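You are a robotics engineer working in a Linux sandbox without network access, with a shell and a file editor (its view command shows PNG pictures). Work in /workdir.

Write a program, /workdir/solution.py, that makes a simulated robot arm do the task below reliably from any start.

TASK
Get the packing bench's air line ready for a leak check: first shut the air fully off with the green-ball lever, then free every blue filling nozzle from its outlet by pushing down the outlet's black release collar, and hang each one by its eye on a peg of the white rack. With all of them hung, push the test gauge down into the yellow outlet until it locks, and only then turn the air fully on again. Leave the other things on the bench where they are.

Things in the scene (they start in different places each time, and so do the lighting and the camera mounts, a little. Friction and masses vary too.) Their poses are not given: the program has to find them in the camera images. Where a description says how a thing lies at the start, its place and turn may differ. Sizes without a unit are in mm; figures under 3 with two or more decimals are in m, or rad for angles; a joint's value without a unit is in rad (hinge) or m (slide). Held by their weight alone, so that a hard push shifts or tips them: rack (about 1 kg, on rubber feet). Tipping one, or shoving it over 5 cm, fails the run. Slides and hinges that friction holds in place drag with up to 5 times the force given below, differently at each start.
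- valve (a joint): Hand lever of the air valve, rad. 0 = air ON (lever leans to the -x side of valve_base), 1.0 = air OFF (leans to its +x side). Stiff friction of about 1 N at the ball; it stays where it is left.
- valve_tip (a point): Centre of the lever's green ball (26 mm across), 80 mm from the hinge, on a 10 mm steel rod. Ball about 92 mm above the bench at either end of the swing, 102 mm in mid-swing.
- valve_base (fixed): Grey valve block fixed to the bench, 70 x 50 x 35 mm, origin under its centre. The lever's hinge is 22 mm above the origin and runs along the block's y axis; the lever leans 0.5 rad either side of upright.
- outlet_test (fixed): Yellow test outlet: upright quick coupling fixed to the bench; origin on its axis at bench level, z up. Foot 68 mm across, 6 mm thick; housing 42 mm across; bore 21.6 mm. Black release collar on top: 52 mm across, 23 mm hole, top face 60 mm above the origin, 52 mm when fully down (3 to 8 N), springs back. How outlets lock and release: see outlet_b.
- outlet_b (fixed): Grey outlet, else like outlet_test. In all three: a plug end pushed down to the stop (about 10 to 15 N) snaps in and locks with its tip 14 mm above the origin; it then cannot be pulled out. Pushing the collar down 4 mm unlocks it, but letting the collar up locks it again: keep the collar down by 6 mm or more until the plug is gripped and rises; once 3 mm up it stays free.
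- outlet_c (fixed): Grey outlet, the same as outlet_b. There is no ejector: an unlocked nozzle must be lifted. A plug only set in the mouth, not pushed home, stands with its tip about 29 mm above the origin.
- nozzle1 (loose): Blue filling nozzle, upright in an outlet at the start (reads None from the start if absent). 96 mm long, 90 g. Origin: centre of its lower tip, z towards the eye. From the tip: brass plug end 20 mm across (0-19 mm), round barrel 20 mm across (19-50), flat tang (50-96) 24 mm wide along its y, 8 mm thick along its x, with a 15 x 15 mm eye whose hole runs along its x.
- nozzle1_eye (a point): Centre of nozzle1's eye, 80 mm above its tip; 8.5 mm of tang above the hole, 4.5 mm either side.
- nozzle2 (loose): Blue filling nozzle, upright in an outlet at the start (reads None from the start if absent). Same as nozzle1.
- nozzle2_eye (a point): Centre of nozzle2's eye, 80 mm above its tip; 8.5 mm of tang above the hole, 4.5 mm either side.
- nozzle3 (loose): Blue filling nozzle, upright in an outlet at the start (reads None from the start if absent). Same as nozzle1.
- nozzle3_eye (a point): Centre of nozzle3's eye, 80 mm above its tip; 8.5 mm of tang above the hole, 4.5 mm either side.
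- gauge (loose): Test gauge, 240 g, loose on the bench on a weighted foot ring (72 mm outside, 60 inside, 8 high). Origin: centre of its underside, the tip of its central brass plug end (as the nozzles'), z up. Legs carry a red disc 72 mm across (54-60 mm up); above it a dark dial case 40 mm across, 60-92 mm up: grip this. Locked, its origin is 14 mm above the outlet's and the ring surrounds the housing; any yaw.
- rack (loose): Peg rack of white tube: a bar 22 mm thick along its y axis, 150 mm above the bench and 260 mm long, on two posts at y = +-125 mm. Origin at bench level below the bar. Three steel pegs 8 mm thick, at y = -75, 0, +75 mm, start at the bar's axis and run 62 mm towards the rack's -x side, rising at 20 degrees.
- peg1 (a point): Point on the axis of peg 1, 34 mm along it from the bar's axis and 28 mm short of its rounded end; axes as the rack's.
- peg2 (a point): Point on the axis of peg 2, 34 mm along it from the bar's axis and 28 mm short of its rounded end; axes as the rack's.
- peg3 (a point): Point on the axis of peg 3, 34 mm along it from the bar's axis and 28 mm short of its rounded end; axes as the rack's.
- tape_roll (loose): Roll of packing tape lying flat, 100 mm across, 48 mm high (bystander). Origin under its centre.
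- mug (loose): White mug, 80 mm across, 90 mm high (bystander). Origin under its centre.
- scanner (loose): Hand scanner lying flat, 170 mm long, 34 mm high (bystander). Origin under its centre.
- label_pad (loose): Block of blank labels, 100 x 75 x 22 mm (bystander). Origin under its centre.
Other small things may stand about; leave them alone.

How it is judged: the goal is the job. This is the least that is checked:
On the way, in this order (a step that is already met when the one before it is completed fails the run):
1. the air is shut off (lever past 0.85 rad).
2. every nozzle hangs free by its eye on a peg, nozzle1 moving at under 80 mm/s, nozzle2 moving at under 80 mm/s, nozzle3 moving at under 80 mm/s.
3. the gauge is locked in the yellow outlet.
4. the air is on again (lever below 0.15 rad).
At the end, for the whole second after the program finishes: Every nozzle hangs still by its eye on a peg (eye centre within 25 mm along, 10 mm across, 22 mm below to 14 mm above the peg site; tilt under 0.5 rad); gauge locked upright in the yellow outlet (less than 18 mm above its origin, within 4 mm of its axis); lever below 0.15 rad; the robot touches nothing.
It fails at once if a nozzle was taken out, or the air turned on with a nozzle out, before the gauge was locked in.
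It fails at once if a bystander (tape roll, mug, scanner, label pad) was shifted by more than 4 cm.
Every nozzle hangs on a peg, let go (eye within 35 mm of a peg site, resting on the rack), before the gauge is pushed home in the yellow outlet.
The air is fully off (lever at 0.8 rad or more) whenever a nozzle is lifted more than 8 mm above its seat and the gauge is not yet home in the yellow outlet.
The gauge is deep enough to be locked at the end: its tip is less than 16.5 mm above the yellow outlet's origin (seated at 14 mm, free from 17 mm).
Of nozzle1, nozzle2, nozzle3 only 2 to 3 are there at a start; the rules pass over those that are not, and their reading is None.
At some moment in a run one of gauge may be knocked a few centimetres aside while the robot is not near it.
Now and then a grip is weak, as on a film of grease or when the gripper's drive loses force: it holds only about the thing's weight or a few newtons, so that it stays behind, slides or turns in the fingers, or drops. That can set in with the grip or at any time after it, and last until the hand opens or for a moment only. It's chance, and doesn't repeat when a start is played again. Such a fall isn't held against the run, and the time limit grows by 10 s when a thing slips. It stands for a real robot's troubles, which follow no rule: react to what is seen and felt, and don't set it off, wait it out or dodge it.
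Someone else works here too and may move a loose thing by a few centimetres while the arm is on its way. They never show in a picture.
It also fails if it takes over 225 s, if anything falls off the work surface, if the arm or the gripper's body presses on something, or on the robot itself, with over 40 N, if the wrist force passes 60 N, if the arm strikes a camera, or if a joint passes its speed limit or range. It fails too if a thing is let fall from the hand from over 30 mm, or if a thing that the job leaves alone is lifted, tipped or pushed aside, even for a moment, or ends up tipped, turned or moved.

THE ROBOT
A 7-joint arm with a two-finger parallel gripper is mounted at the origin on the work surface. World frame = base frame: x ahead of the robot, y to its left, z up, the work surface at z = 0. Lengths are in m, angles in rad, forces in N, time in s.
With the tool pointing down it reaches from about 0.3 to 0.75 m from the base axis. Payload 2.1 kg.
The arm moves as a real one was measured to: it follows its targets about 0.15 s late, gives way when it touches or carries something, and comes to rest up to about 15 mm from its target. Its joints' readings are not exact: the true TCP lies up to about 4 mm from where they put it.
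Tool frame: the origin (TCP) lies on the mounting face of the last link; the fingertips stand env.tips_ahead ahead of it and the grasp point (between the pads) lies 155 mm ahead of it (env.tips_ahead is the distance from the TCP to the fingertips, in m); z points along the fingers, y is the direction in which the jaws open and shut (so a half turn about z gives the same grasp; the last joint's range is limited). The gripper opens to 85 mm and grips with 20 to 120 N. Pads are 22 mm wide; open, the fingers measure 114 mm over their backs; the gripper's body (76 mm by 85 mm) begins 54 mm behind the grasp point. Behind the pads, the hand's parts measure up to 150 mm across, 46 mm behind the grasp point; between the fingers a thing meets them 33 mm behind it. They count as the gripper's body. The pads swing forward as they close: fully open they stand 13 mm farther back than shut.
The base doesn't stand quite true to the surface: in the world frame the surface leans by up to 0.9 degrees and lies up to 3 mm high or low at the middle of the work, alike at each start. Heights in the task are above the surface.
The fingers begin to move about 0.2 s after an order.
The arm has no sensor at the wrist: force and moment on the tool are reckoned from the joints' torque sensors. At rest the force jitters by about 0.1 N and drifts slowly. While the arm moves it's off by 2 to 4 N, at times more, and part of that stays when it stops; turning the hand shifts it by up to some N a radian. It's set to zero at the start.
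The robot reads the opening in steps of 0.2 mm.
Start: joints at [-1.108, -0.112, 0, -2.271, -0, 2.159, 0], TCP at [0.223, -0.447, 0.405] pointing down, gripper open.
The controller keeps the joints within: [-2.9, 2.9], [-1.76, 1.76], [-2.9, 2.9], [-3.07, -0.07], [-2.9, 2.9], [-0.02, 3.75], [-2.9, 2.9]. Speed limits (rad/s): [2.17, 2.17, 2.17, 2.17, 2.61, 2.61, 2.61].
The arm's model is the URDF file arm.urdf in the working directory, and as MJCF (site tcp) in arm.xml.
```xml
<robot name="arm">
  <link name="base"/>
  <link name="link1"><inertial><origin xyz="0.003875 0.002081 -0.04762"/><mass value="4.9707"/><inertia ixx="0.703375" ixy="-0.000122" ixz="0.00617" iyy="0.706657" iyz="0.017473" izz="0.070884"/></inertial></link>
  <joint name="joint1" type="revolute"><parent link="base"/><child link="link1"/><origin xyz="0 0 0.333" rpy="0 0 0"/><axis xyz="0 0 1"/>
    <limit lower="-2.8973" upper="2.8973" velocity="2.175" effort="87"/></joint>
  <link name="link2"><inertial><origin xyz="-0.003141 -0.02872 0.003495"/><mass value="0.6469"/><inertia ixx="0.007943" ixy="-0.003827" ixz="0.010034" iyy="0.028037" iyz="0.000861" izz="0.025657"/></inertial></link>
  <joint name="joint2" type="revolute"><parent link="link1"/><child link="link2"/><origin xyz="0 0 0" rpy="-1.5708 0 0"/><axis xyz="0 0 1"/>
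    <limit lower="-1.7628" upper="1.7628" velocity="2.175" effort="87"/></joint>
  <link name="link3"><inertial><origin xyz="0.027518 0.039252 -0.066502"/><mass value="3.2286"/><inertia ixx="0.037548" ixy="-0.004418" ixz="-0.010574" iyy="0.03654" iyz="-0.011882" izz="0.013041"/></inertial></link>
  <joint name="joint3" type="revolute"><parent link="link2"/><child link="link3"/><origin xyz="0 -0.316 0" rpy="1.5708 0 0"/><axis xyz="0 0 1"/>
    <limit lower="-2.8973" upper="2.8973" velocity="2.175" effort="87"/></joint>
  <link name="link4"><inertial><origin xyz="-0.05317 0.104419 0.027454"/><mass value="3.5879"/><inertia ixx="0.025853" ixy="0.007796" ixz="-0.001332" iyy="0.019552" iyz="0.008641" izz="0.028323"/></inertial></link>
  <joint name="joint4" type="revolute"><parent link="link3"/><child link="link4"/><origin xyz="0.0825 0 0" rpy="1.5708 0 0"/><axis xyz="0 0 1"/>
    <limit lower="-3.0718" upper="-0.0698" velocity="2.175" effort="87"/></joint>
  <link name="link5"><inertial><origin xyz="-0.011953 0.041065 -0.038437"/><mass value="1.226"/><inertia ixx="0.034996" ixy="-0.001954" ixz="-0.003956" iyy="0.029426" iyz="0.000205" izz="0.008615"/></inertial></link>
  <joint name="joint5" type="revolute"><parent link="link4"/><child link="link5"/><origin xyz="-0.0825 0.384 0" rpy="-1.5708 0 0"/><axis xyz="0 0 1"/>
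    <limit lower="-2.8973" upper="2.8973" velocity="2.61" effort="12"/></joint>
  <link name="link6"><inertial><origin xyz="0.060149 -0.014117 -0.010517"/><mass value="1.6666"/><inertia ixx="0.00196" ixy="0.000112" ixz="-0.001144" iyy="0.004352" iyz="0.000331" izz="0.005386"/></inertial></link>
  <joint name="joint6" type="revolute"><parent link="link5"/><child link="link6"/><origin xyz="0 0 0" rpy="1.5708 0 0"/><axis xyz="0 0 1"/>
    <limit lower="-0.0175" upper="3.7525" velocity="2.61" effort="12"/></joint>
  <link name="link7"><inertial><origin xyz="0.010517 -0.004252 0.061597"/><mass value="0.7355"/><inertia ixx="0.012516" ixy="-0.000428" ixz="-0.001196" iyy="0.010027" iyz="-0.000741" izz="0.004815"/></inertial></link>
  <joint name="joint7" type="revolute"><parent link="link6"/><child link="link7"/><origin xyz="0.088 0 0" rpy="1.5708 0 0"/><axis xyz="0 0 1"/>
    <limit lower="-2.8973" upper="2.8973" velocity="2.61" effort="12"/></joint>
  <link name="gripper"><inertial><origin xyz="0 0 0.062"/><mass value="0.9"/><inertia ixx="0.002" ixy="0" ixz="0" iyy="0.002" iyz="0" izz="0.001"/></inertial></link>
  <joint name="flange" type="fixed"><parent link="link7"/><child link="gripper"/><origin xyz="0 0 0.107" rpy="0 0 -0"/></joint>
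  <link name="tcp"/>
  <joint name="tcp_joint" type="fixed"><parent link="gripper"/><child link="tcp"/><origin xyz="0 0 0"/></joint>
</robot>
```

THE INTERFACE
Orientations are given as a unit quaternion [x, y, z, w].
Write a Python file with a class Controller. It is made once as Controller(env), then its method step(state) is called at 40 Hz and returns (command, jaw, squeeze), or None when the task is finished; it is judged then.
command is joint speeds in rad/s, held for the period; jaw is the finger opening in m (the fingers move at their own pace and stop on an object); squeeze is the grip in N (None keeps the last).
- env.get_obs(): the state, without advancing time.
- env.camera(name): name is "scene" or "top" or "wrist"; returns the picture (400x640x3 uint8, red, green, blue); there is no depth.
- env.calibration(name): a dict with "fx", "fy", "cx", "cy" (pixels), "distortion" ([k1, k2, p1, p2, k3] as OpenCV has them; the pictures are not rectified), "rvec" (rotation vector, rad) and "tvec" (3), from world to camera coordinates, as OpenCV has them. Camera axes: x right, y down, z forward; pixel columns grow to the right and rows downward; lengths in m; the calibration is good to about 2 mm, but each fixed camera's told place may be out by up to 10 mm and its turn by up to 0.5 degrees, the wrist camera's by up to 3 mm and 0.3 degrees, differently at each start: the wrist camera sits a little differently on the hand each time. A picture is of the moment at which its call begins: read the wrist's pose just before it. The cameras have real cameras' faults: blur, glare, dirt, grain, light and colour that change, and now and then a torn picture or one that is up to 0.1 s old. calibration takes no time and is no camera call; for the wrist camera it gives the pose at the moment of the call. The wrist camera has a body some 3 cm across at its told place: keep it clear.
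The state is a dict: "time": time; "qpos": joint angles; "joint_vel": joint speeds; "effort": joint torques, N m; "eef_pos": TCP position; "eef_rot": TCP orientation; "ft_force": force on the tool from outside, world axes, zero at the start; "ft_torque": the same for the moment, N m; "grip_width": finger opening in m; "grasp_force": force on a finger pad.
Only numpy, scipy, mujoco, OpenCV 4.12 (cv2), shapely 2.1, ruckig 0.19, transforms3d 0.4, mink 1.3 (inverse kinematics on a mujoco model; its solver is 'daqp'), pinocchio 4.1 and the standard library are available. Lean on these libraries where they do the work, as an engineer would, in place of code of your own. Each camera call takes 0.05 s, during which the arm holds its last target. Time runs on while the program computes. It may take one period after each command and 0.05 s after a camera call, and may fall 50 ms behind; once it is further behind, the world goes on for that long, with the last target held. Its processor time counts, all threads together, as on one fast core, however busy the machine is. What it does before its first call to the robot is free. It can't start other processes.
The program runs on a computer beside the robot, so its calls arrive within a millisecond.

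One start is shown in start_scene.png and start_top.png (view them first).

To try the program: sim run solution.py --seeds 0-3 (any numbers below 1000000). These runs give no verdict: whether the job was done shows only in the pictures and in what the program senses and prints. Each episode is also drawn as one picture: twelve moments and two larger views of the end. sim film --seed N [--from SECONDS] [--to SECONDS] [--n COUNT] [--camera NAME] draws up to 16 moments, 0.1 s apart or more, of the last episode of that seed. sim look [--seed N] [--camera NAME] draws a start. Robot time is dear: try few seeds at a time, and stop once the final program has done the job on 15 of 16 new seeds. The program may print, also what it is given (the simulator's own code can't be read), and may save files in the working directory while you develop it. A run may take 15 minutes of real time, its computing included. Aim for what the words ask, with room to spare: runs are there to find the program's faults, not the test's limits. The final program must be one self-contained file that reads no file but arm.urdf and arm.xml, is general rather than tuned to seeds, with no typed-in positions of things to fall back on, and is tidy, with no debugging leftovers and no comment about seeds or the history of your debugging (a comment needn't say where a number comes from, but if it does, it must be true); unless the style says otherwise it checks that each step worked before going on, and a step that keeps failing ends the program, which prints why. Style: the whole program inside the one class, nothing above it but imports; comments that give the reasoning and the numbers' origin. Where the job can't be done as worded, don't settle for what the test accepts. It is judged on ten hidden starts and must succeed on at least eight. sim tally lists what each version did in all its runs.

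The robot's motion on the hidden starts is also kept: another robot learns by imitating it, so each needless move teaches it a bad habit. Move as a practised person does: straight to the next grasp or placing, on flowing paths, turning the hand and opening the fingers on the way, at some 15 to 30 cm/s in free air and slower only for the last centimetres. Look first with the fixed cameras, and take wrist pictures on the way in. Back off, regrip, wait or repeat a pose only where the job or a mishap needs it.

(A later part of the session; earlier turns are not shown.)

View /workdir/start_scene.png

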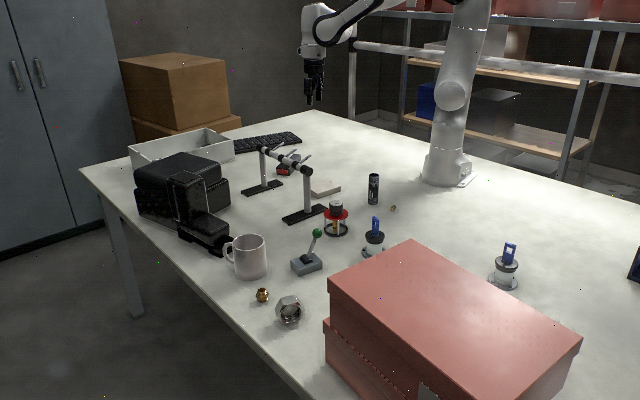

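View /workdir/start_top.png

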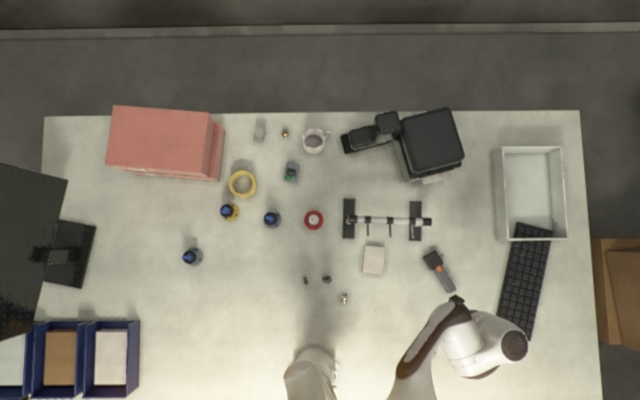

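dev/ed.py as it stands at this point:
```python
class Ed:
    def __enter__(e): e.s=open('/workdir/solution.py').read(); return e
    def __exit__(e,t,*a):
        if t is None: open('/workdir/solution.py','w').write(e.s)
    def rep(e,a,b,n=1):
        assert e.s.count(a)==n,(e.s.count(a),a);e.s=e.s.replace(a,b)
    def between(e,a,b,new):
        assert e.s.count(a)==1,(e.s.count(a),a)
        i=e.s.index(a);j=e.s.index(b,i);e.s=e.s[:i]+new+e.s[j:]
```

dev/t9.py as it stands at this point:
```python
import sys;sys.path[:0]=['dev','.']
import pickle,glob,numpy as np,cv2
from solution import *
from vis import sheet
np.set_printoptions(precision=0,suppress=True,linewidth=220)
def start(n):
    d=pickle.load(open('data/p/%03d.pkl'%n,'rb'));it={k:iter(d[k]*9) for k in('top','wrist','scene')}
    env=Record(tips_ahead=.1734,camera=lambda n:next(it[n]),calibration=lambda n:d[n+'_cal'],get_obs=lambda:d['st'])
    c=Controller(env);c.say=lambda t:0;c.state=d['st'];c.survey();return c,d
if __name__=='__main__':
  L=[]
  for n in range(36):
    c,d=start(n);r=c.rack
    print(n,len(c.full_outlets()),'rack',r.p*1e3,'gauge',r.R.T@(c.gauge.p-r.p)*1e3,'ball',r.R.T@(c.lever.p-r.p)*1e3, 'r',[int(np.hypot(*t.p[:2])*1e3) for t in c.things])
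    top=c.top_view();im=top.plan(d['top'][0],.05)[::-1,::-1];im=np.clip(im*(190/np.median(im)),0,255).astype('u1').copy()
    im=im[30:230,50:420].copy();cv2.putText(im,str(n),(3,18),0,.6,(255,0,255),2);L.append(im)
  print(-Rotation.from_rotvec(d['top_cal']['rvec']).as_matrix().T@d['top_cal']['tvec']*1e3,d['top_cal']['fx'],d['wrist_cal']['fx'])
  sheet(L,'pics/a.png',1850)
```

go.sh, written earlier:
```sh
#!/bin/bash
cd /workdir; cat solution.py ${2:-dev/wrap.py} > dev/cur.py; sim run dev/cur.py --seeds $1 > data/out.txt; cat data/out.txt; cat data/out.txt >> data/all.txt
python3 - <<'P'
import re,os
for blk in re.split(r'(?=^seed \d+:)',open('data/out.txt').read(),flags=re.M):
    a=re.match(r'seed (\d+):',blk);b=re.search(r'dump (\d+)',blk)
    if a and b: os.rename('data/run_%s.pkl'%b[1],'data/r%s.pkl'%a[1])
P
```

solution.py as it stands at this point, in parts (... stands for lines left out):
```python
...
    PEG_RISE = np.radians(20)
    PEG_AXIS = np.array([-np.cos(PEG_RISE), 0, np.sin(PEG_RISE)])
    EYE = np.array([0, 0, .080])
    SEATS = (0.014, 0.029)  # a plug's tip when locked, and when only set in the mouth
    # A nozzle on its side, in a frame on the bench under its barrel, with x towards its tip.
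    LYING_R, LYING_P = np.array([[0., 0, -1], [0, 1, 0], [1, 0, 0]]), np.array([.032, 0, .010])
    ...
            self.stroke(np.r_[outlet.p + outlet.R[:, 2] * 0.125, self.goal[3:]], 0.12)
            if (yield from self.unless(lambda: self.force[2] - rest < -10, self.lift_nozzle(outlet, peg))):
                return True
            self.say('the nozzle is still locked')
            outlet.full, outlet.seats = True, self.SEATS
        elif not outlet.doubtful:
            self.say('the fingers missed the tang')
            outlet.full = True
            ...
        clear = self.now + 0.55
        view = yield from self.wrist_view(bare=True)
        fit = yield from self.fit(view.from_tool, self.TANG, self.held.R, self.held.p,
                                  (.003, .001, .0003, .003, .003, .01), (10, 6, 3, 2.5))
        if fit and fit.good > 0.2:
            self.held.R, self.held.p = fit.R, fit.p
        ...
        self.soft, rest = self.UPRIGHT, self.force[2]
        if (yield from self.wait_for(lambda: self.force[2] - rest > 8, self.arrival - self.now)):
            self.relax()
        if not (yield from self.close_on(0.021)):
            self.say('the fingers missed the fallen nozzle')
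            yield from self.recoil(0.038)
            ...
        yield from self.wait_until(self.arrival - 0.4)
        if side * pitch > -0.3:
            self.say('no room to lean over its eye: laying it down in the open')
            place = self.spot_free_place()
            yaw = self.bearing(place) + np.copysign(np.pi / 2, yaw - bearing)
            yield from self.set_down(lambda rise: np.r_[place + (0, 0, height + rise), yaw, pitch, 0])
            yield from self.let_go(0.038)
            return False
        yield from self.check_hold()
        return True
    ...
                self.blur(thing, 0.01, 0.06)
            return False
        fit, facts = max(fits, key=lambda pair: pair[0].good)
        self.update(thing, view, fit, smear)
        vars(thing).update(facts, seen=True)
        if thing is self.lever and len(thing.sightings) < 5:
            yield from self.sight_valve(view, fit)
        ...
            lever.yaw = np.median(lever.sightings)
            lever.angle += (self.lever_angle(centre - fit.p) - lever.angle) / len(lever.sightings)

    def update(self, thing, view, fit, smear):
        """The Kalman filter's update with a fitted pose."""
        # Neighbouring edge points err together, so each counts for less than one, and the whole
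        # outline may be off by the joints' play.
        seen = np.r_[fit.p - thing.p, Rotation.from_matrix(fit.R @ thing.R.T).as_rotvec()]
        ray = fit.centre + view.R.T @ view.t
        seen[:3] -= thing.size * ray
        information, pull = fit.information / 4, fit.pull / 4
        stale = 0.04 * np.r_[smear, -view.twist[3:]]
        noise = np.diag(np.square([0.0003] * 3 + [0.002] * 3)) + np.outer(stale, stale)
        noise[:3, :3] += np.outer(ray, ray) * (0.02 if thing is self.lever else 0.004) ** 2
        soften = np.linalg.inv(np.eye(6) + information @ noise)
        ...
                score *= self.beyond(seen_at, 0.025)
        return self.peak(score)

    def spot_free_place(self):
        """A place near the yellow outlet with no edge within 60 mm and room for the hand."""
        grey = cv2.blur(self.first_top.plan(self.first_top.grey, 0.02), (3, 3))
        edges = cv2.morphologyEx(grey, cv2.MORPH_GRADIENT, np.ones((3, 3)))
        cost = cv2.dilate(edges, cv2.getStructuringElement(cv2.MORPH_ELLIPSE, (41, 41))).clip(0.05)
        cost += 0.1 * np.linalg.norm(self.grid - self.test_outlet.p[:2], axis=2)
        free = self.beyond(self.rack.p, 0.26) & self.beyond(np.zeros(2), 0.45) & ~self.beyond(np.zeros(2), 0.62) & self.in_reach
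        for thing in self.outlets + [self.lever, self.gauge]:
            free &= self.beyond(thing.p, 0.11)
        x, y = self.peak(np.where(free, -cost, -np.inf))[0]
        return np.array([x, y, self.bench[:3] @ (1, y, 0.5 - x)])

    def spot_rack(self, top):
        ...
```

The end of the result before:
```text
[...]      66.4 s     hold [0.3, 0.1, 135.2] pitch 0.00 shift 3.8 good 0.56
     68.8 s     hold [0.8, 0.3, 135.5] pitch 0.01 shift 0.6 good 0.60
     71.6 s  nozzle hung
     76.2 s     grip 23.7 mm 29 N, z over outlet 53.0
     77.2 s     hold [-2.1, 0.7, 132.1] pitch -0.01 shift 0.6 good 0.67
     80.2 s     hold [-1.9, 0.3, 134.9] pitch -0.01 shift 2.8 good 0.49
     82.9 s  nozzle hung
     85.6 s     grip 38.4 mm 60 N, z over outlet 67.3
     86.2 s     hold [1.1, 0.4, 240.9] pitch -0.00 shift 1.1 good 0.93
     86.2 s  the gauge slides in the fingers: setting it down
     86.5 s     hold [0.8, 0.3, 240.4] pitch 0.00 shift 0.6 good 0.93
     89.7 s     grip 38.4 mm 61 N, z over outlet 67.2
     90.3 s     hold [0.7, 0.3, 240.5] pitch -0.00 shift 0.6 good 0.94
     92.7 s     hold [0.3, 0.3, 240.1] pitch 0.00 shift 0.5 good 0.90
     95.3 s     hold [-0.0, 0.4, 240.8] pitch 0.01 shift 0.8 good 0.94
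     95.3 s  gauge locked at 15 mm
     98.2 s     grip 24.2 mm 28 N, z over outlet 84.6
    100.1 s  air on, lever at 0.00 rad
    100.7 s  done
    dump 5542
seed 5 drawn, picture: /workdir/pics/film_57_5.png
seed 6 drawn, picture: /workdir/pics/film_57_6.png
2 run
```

```bash
cd /workdir && python3 dev/rep.py 6 53.5 60.5 >/dev/null; cp pics/b.png pics/c.png; python3 dev/rep.py 6 31 46 | cut -c1-150
```

View /workdir/pics/c.png

View /workdir/pics/a.png

View /workdir/pics/film_57_5.png

```text
mount [-0.1 -1.5 -1.5]
 32.0 #26 fallen 1 v0.02 est [497.3 368.9  11.7] [127.9  -0.5  -0.6] fit-est [-0.3 -0.6  0.7] 0.29 n198 sq [ 5.2  0.9 -5.7 -6.2 -2.7 -1.1] sz0.2 sh [ 
 32.3 #27 fallen 1 v0.02 est [497.1 368.9  11.5] [127.9  -0.5  -0.7] fit-est [ 0.6  1.3 -1.7] 0.30 n197 sq [ 5.4  0.9 -5.7 -5.9 -2.5 -1.2] sz0.3 sh [ 
 32.6 #28 fallen 1 v0.02 est [496.7 368.6  11.8] [127.6  -0.4  -0.6] fit-est [ -1.4   5.7 -11.2] 0.40 n185 sq [ 5.5  1.  -5.7 -5.1 -1.6 -1.7] sz0.8 sh
 32.9 #29 fallen 1 v0.03 est [496.8 368.3  11.5] [127.5  -0.3  -0.6] fit-est [ 0.  -0.8  0.1] 0.26 n191 sq [ 4.9  1.2 -5.8 -4.2 -0.2 -1.6] sz0.9 sh [ 
 33.4 #30 fallen 1 v0.06 est [496.6 368.   11.9] [127.3  -0.2  -0.6] fit-est [-1.9  4.3 -8.5] 0.24 n188 sq [ 4.5  1.2 -5.7 -4.2  0.5 -2.1] sz1.2 sh [ 
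 37.1 #32 yellow 1 v0.12 est [612.  377.6  68.2] [-8.1 -0.5 -0.7] fit-est [ 0.4  0.1 -0.6] 0.89 n231 sq [ 5.   1.4 -5.8 -3.8  0.6 -2. ] sz0.6 sh [  1.
 37.2 #33 outlet 1 v0.09 est [515.8 253.5  69.5] [53.6  0.  -0.9] fit-est [ 0.5 -1.5  1.1] 0.87 n73 sq [ 5.2  1.5 -6.1 -3.5  0.6 -1.8] sz0.9 sh [  1.1
 37.5 #34 outlet 1 v0.05 est [516.1 253.4  69.7] [53.5  0.  -0.9] fit-est [ 0.8 -1.1  0.3] 0.84 n53 sq [ 5.1  1.6 -6.3 -3.8  0.4 -1.9] sz0.9 sh [  1.1
 37.7 #35 outlet 1 v0.07 est [516.4 253.6  69.8] [54.6 -0.  -0.9] fit-est [ 1.3 -1.  -0.9] 0.89 n28 sq [ 5.   1.8 -7.  -4.2  0.5 -2.2] sz0.9 sh [  1.1
 42.2 #37 outlet 1 v0.07 est [517.1 254.7  69.1] [12.1  0.2 -0.9] fit-est [ 3.6 -3.2  0.5] 0.77 n122 sq [ 3.6 -0.7 -4.9 -5.8 -1.4 -1.7] sz0.9 sh [  1.
 42.4 #38 outlet 1 v0.06 est [518.9 253.   69.3] [15.3  0.4 -0.9] fit-est [-0.1 -2.2 -2.6] 0.76 n116 sq [ 3.  -2.  -4.2 -6.7 -2.6 -1.4] sz0.9 sh [  1.
 42.6 #39 outlet 1 v0.06 est [518.9 255.2  73. ] [13.2  0.4 -1. ] fit-est [0.4 1.5 7.3] 0.49 n132 sq [ 3.  -1.9 -4.5 -5.7 -3.  -3.8] sz1.5 sh [  2.5 -
 42.9 #40 outlet 1 v0.05 est [519.3 254.8  73. ] [13.1  0.4 -1.1] fit-est [0.4 4.2 4.7] 0.51 n159 sq [ 3.3 -0.9 -4.1 -5.2 -0.6 -2.8] sz1.4 sh [  2.6 -
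 43.1 #41 outlet 1 v0.01 est [519.2 254.6  73.6] [12.6  0.4 -1.3] fit-est [ 4.7  7.3 -3. ] 0.50 n156 sq [ 4.7 -0.8 -4.2 -4.4  0.4 -1.4] sz1.2 sh [  2.
 43.4 #42 outlet 1 v0.06 est [515.3 254.7  74.2] [12.7  0.8 -1.8] fit-est [ 3.2  2.7 10.1] 0.41 n180 sq [ 8.7 -4.5 -5.1 -0.8 -3.3 -0.9] sz1.3 sh [  4.
```

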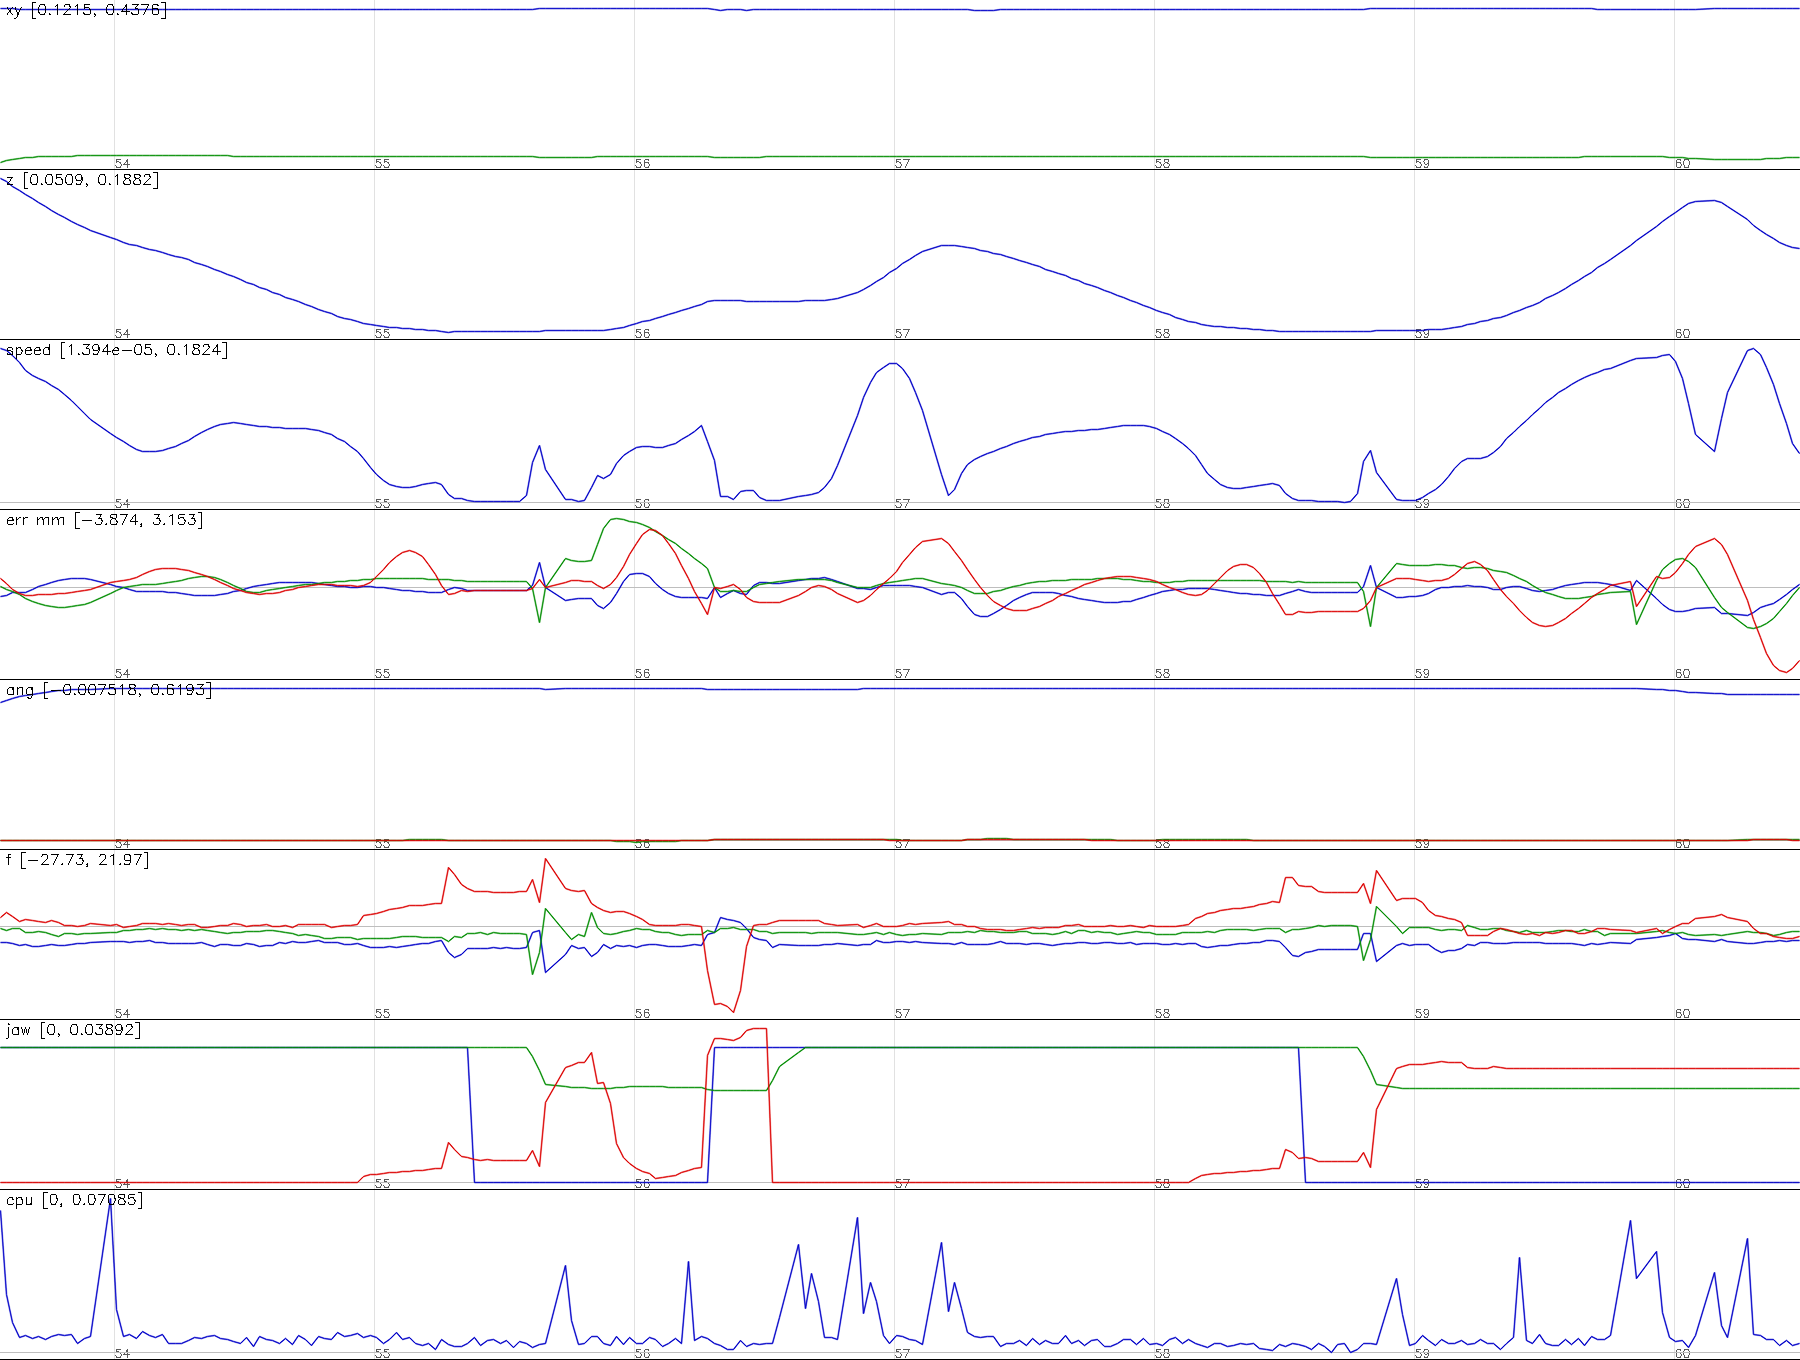

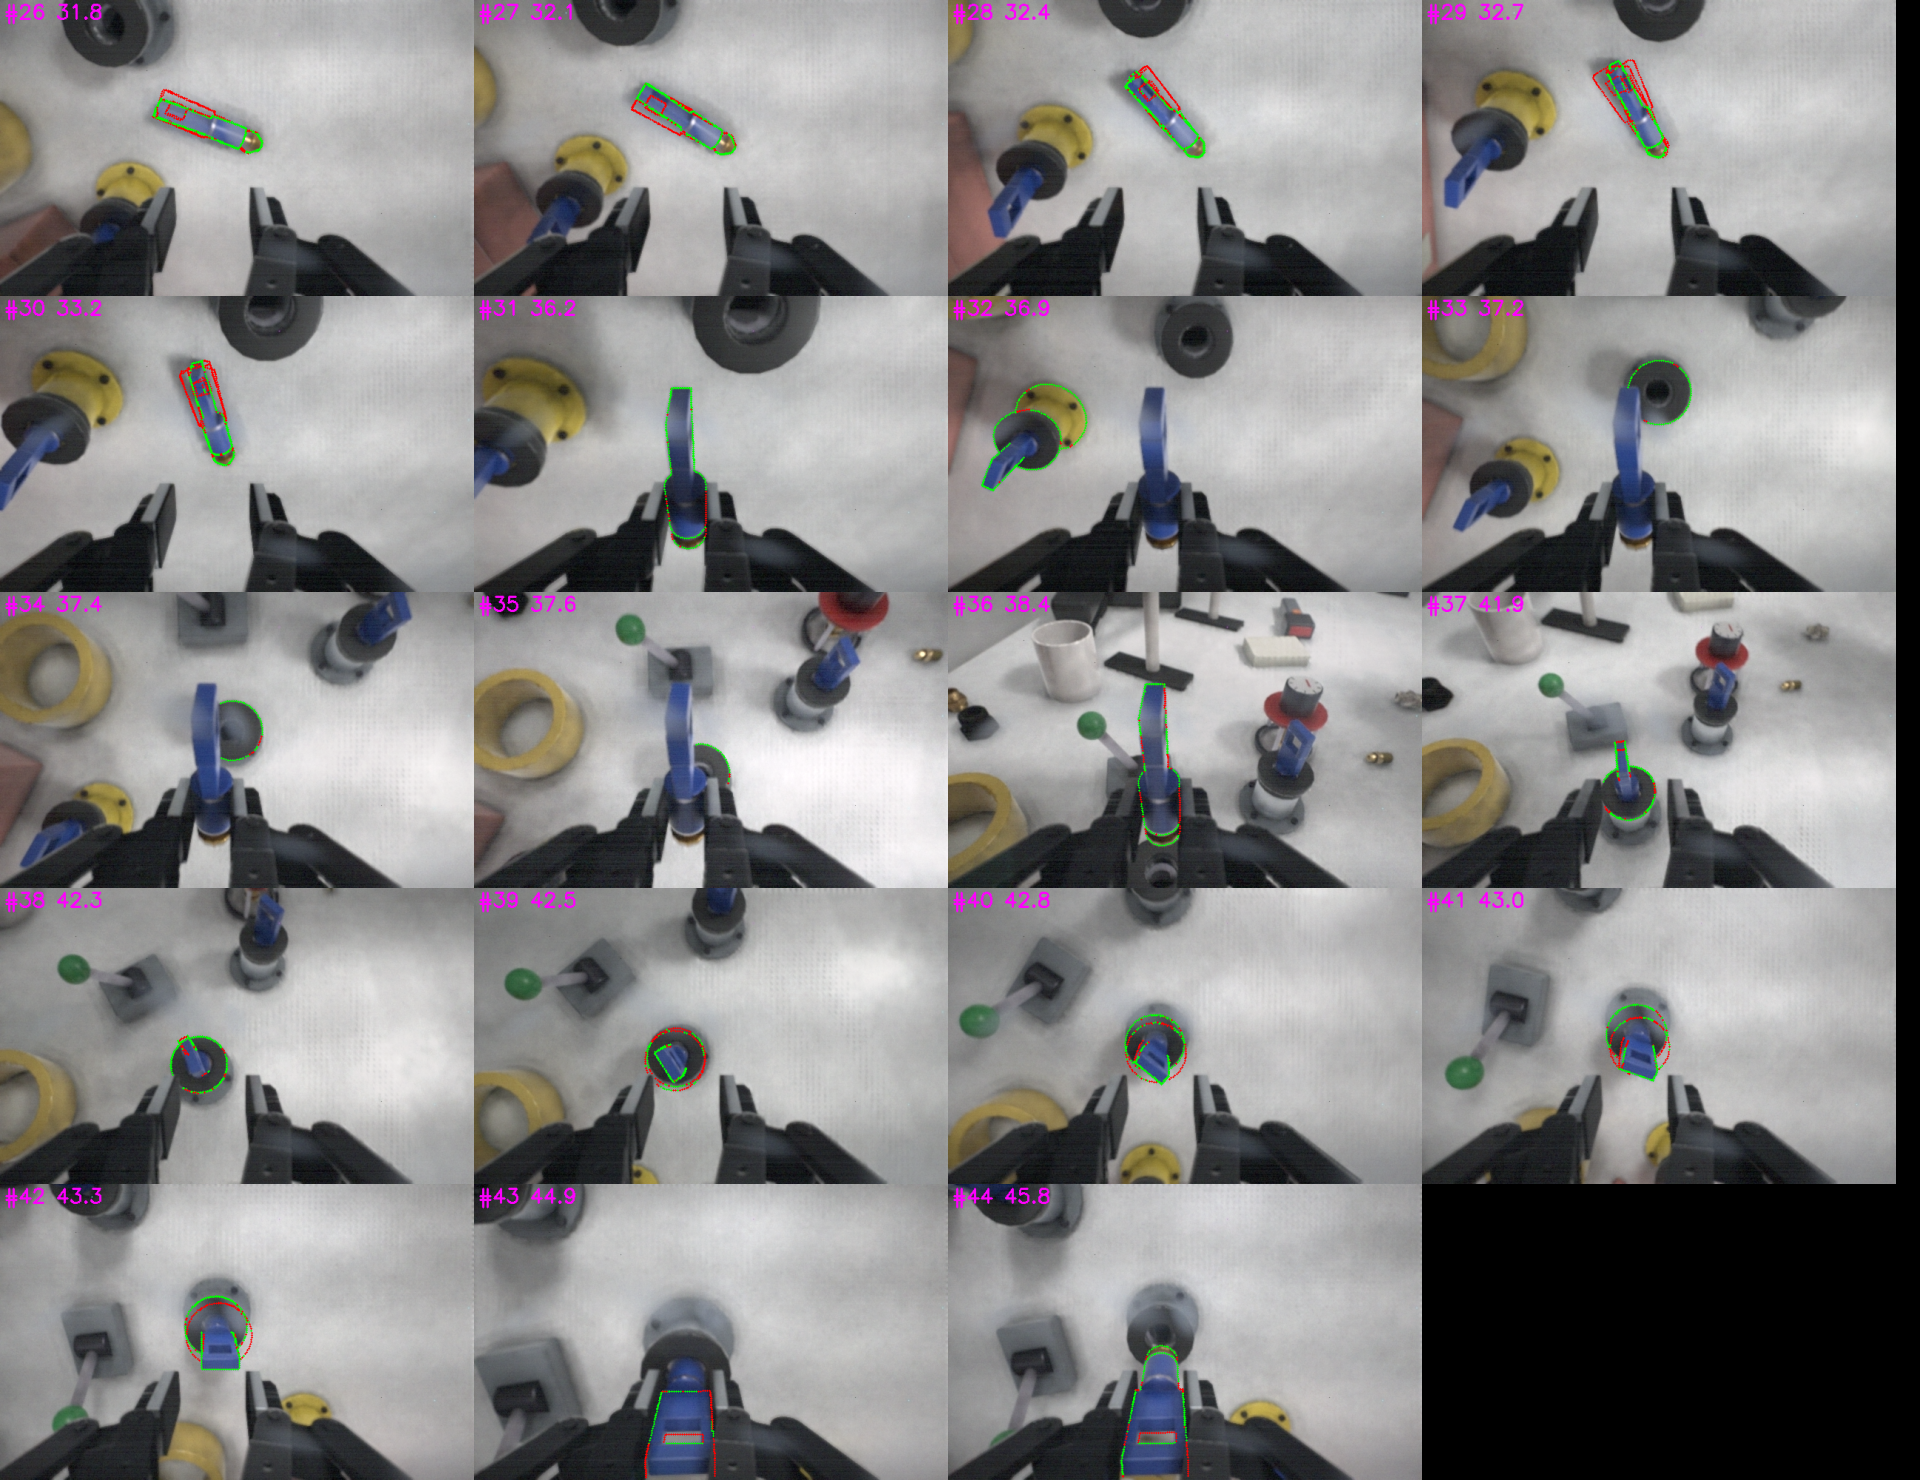

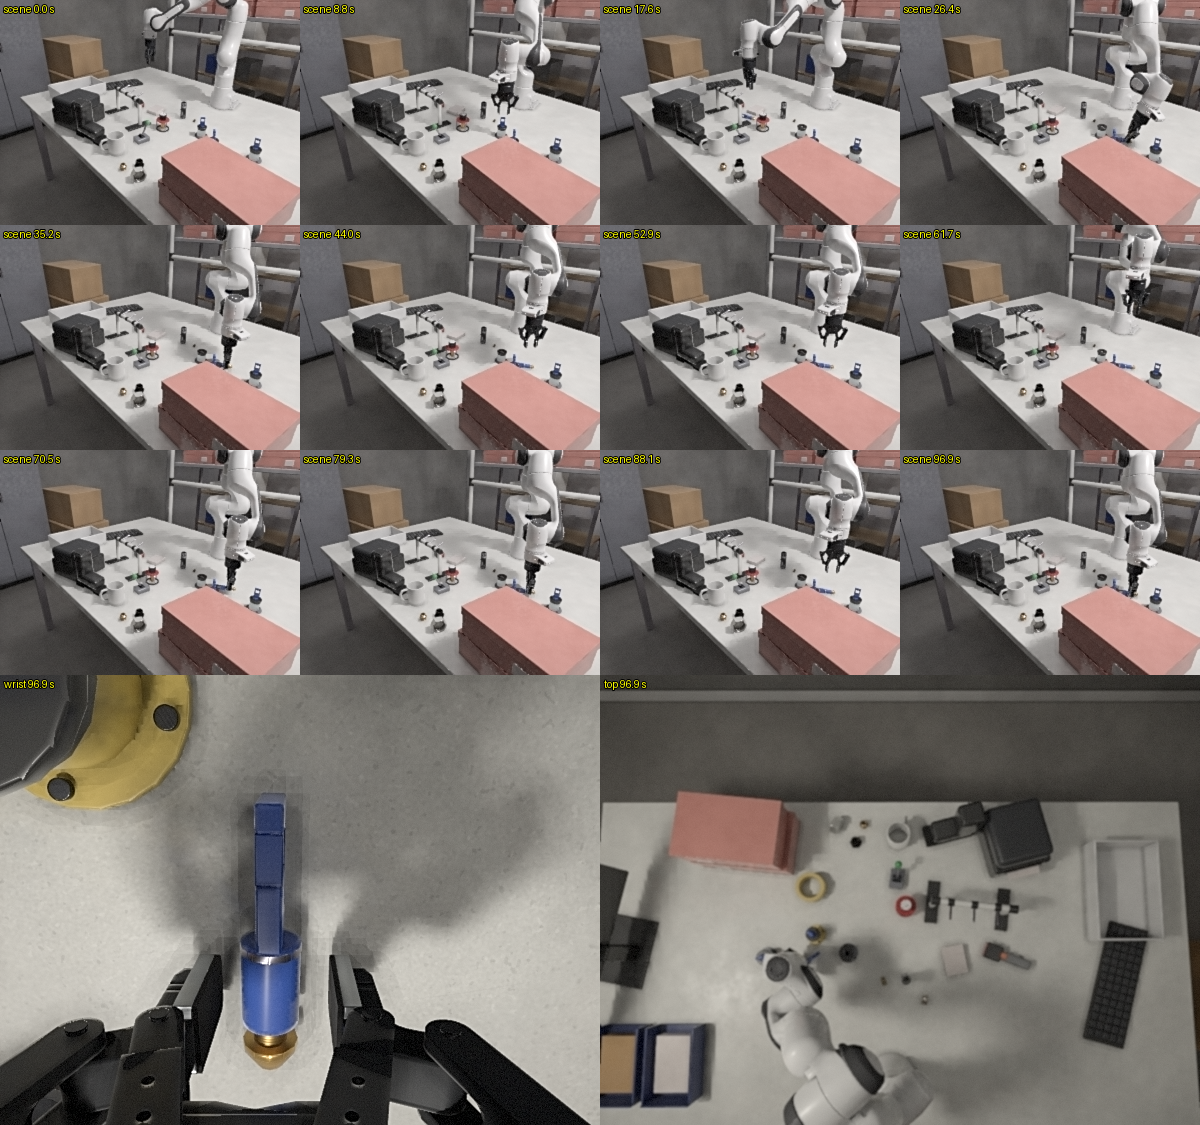

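```bash
cd /workdir && python3 - <<'EOF'
import sys;sys.path.insert(0,'dev')
from ed import Ed
with Ed() as e:
    e.rep("SEATS = (0.014, 0.029)  # a plug's tip when locked, and when only set in the mouth","SEATS = (0.014, 0.027)  # height of a plug's tip when locked, and as measured when only set in the mouth")
    e.rep("""            self.say('the nozzle is still locked')
            outlet.full, outlet.seats = True, self.SEATS
""","""            self.say('the nozzle is still locked')
            outlet.full, outlet.seats = True, self.SEATS[:1]
""")
    e.rep("(.003, .001, .0003, .003, .003, .01), (10, 6, 3, 2.5))","(.003, .001, .0003 if outlet.seat < 0.02 else .002, .01, .01, .01), (10, 6, 3, 2.5))")
    e.rep("close_on(0.021)","close_on(0.02)")
    e.between("            place = self.spot_free_place()\n","            yield from self.let_go(0.038)\n            return False",'''            nozzle.p = self.spot_free_place()
            leaning = lambda askew: at((self.bearing(nozzle.p) + askew, -0.6))
            askew = self.roomy_turn((1.6, -1.6, 1., -1., 2.2, -2.2), nozzle, lambda askew: [leaning(askew)])()
            yaw = self.bearing(nozzle.p) + askew - (side < 0) * np.copysign(np.pi, askew)
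            yield from self.set_down(lambda rise: np.r_[nozzle.p + (0, 0, height + rise), yaw, pitch, 0])
''')
    e.between("    def spot_free_place(self):","        x, y = self.peak(np.where",'''    def spot_free_place(self):
        """A place with no edge within 60 mm, away from the tall things, and otherwise near the yellow outlet."""
        grey = cv2.blur(self.first_top.plan(self.first_top.grey, 0.02), (3, 3))
        edges = cv2.morphologyEx(grey, cv2.MORPH_GRADIENT, np.ones((3, 3)))
        distance = lambda place: np.linalg.norm(self.grid - place[:2], axis=2)
        cost = cv2.dilate(edges, cv2.getStructuringElement(cv2.MORPH_ELLIPSE, (41, 41))).clip(0.05)
        cost += 0.1 * distance(self.test_outlet.p)
        for thing in self.outlets + [self.lever, self.gauge]:
            cost += (0.15 - distance(thing.p)).clip(0)
        free = self.in_reach & self.beyond(self.rack.p, 0.26) & (np.abs(distance((0, 0)) - 0.53) < 0.09)
''')
    e.rep("        self.update(thing, view, fit, smear)\n","""        wobbly = thing is self.fallen or facts.get('seat') == self.SEATS[1]  # it leans or rolls, unlike its shape
        self.update(thing, view, fit, smear, 0.003 if wobbly else 0.0003)
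""")
    e.rep("def update(self, thing, view, fit, smear):","def update(self, thing, view, fit, smear, play):")
    e.rep("np.diag(np.square([0.0003] * 3 + [0.002] * 3))","np.diag(np.square([play] * 3 + [7 * play] * 3))")
    e.rep("outline may be off by the joints' play.","outline may be off by some play.")
EOF
cat > dev/t18.py <<'E'
from t9 import *
L=[]
for n in range(36):
    c,d=start(n);p=c.spot_free_place()
    im=c.first_top.plan(d['top'][0],.02);im=np.clip(im*(190/np.median(im)),0,255).astype('u1');i,j=((p[:2]-c.grid[0,0])/.003).astype(int);cv2.circle(im,(int(j),int(i)),13,(255,0,255),2)
    L.append(im[::-1,::-1][30:230,20:390])
sheet(L,'pics/a.png',1850)
E
python3 dev/t18.py
cat > dev/drop2.py <<'E'
Logged = Controller
class Controller(Logged):
    """Test rig: opens the fingers once in transit with the first nozzle, and once with the gauge."""
    t0=None;n=0;g=0
    def lift_nozzle(s,*a):
        r=yield from super().lift_nozzle(*a); s.n+=1
        if s.n==1: s.t0=s.now+TN;s.op=.034
        return r
    def plug_gauge(s):
        s.g+=1
        if s.g==1: s.t0=s.now+TG;s.op=.05
        return (yield from super().plug_gauge())
    def step(s,st):
        r=super().step(st)
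        if r and s.t0 and s.t0<st['time']<s.t0+.25: return r[0],s.op,r[2]
        return r
E
(cat dev/wrap.py dev/drop2.py; echo "TN,TG=.4,.55") > dev/wrapdrop.py; dev/go.sh 8,10 dev/wrapdrop.py | grep -v '   hold\|   grip'
```

View /workdir/pics/a.png

```text
seed 8: ran (99.71 s, 1.31 s of it while the program computed)
  peaks (forces smoothed over 0.04 s; joint_speed as a share of its limit): {'wrist_N': 19.4, 'joint_speed': 0.66}; upsets: ['gauge knocked at 22.4 s', 'rack was moved 16 mm at 45.4 s']
  printed:
      0.1 s  3 nozzles seen
      6.4 s  air off, lever at 1.00 rad
     11.7 s  the nozzle slipped
     37.7 s  the nozzle is still locked
     47.1 s  the eye is not on the peg: backing off
     53.0 s  nozzle hung
     65.0 s  nozzle hung
     77.4 s  nozzle hung
     82.1 s  the gauge slipped
    Stopped at 97.2 s: the top camera does not show where the gauge went
    dump 18309
seed 10: ran (77.58 s, 0.61 s of it while the program computed)
  peaks (forces smoothed over 0.04 s; joint_speed as a share of its limit): {'wrist_N': 15.48, 'joint_speed': 0.6}; upsets: ['gauge knocked at 44.2 s']
  printed:
      0.1 s  2 nozzles seen
      6.6 s  air off, lever at 0.98 rad
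     13.3 s  the nozzle slipped
     23.2 s  no room to lean over its eye: laying it down in the open
     59.6 s  nozzle hung
     70.5 s  nozzle hung
     75.2 s  the gauge slipped
    Stopped at 75.8 s: the hand has no room at the gauge
    dump 18310
seed 8 drawn, picture: /workdir/pics/film_59_8.png
seed 10 drawn, picture: /workdir/pics/film_59_10.png
2 run
```

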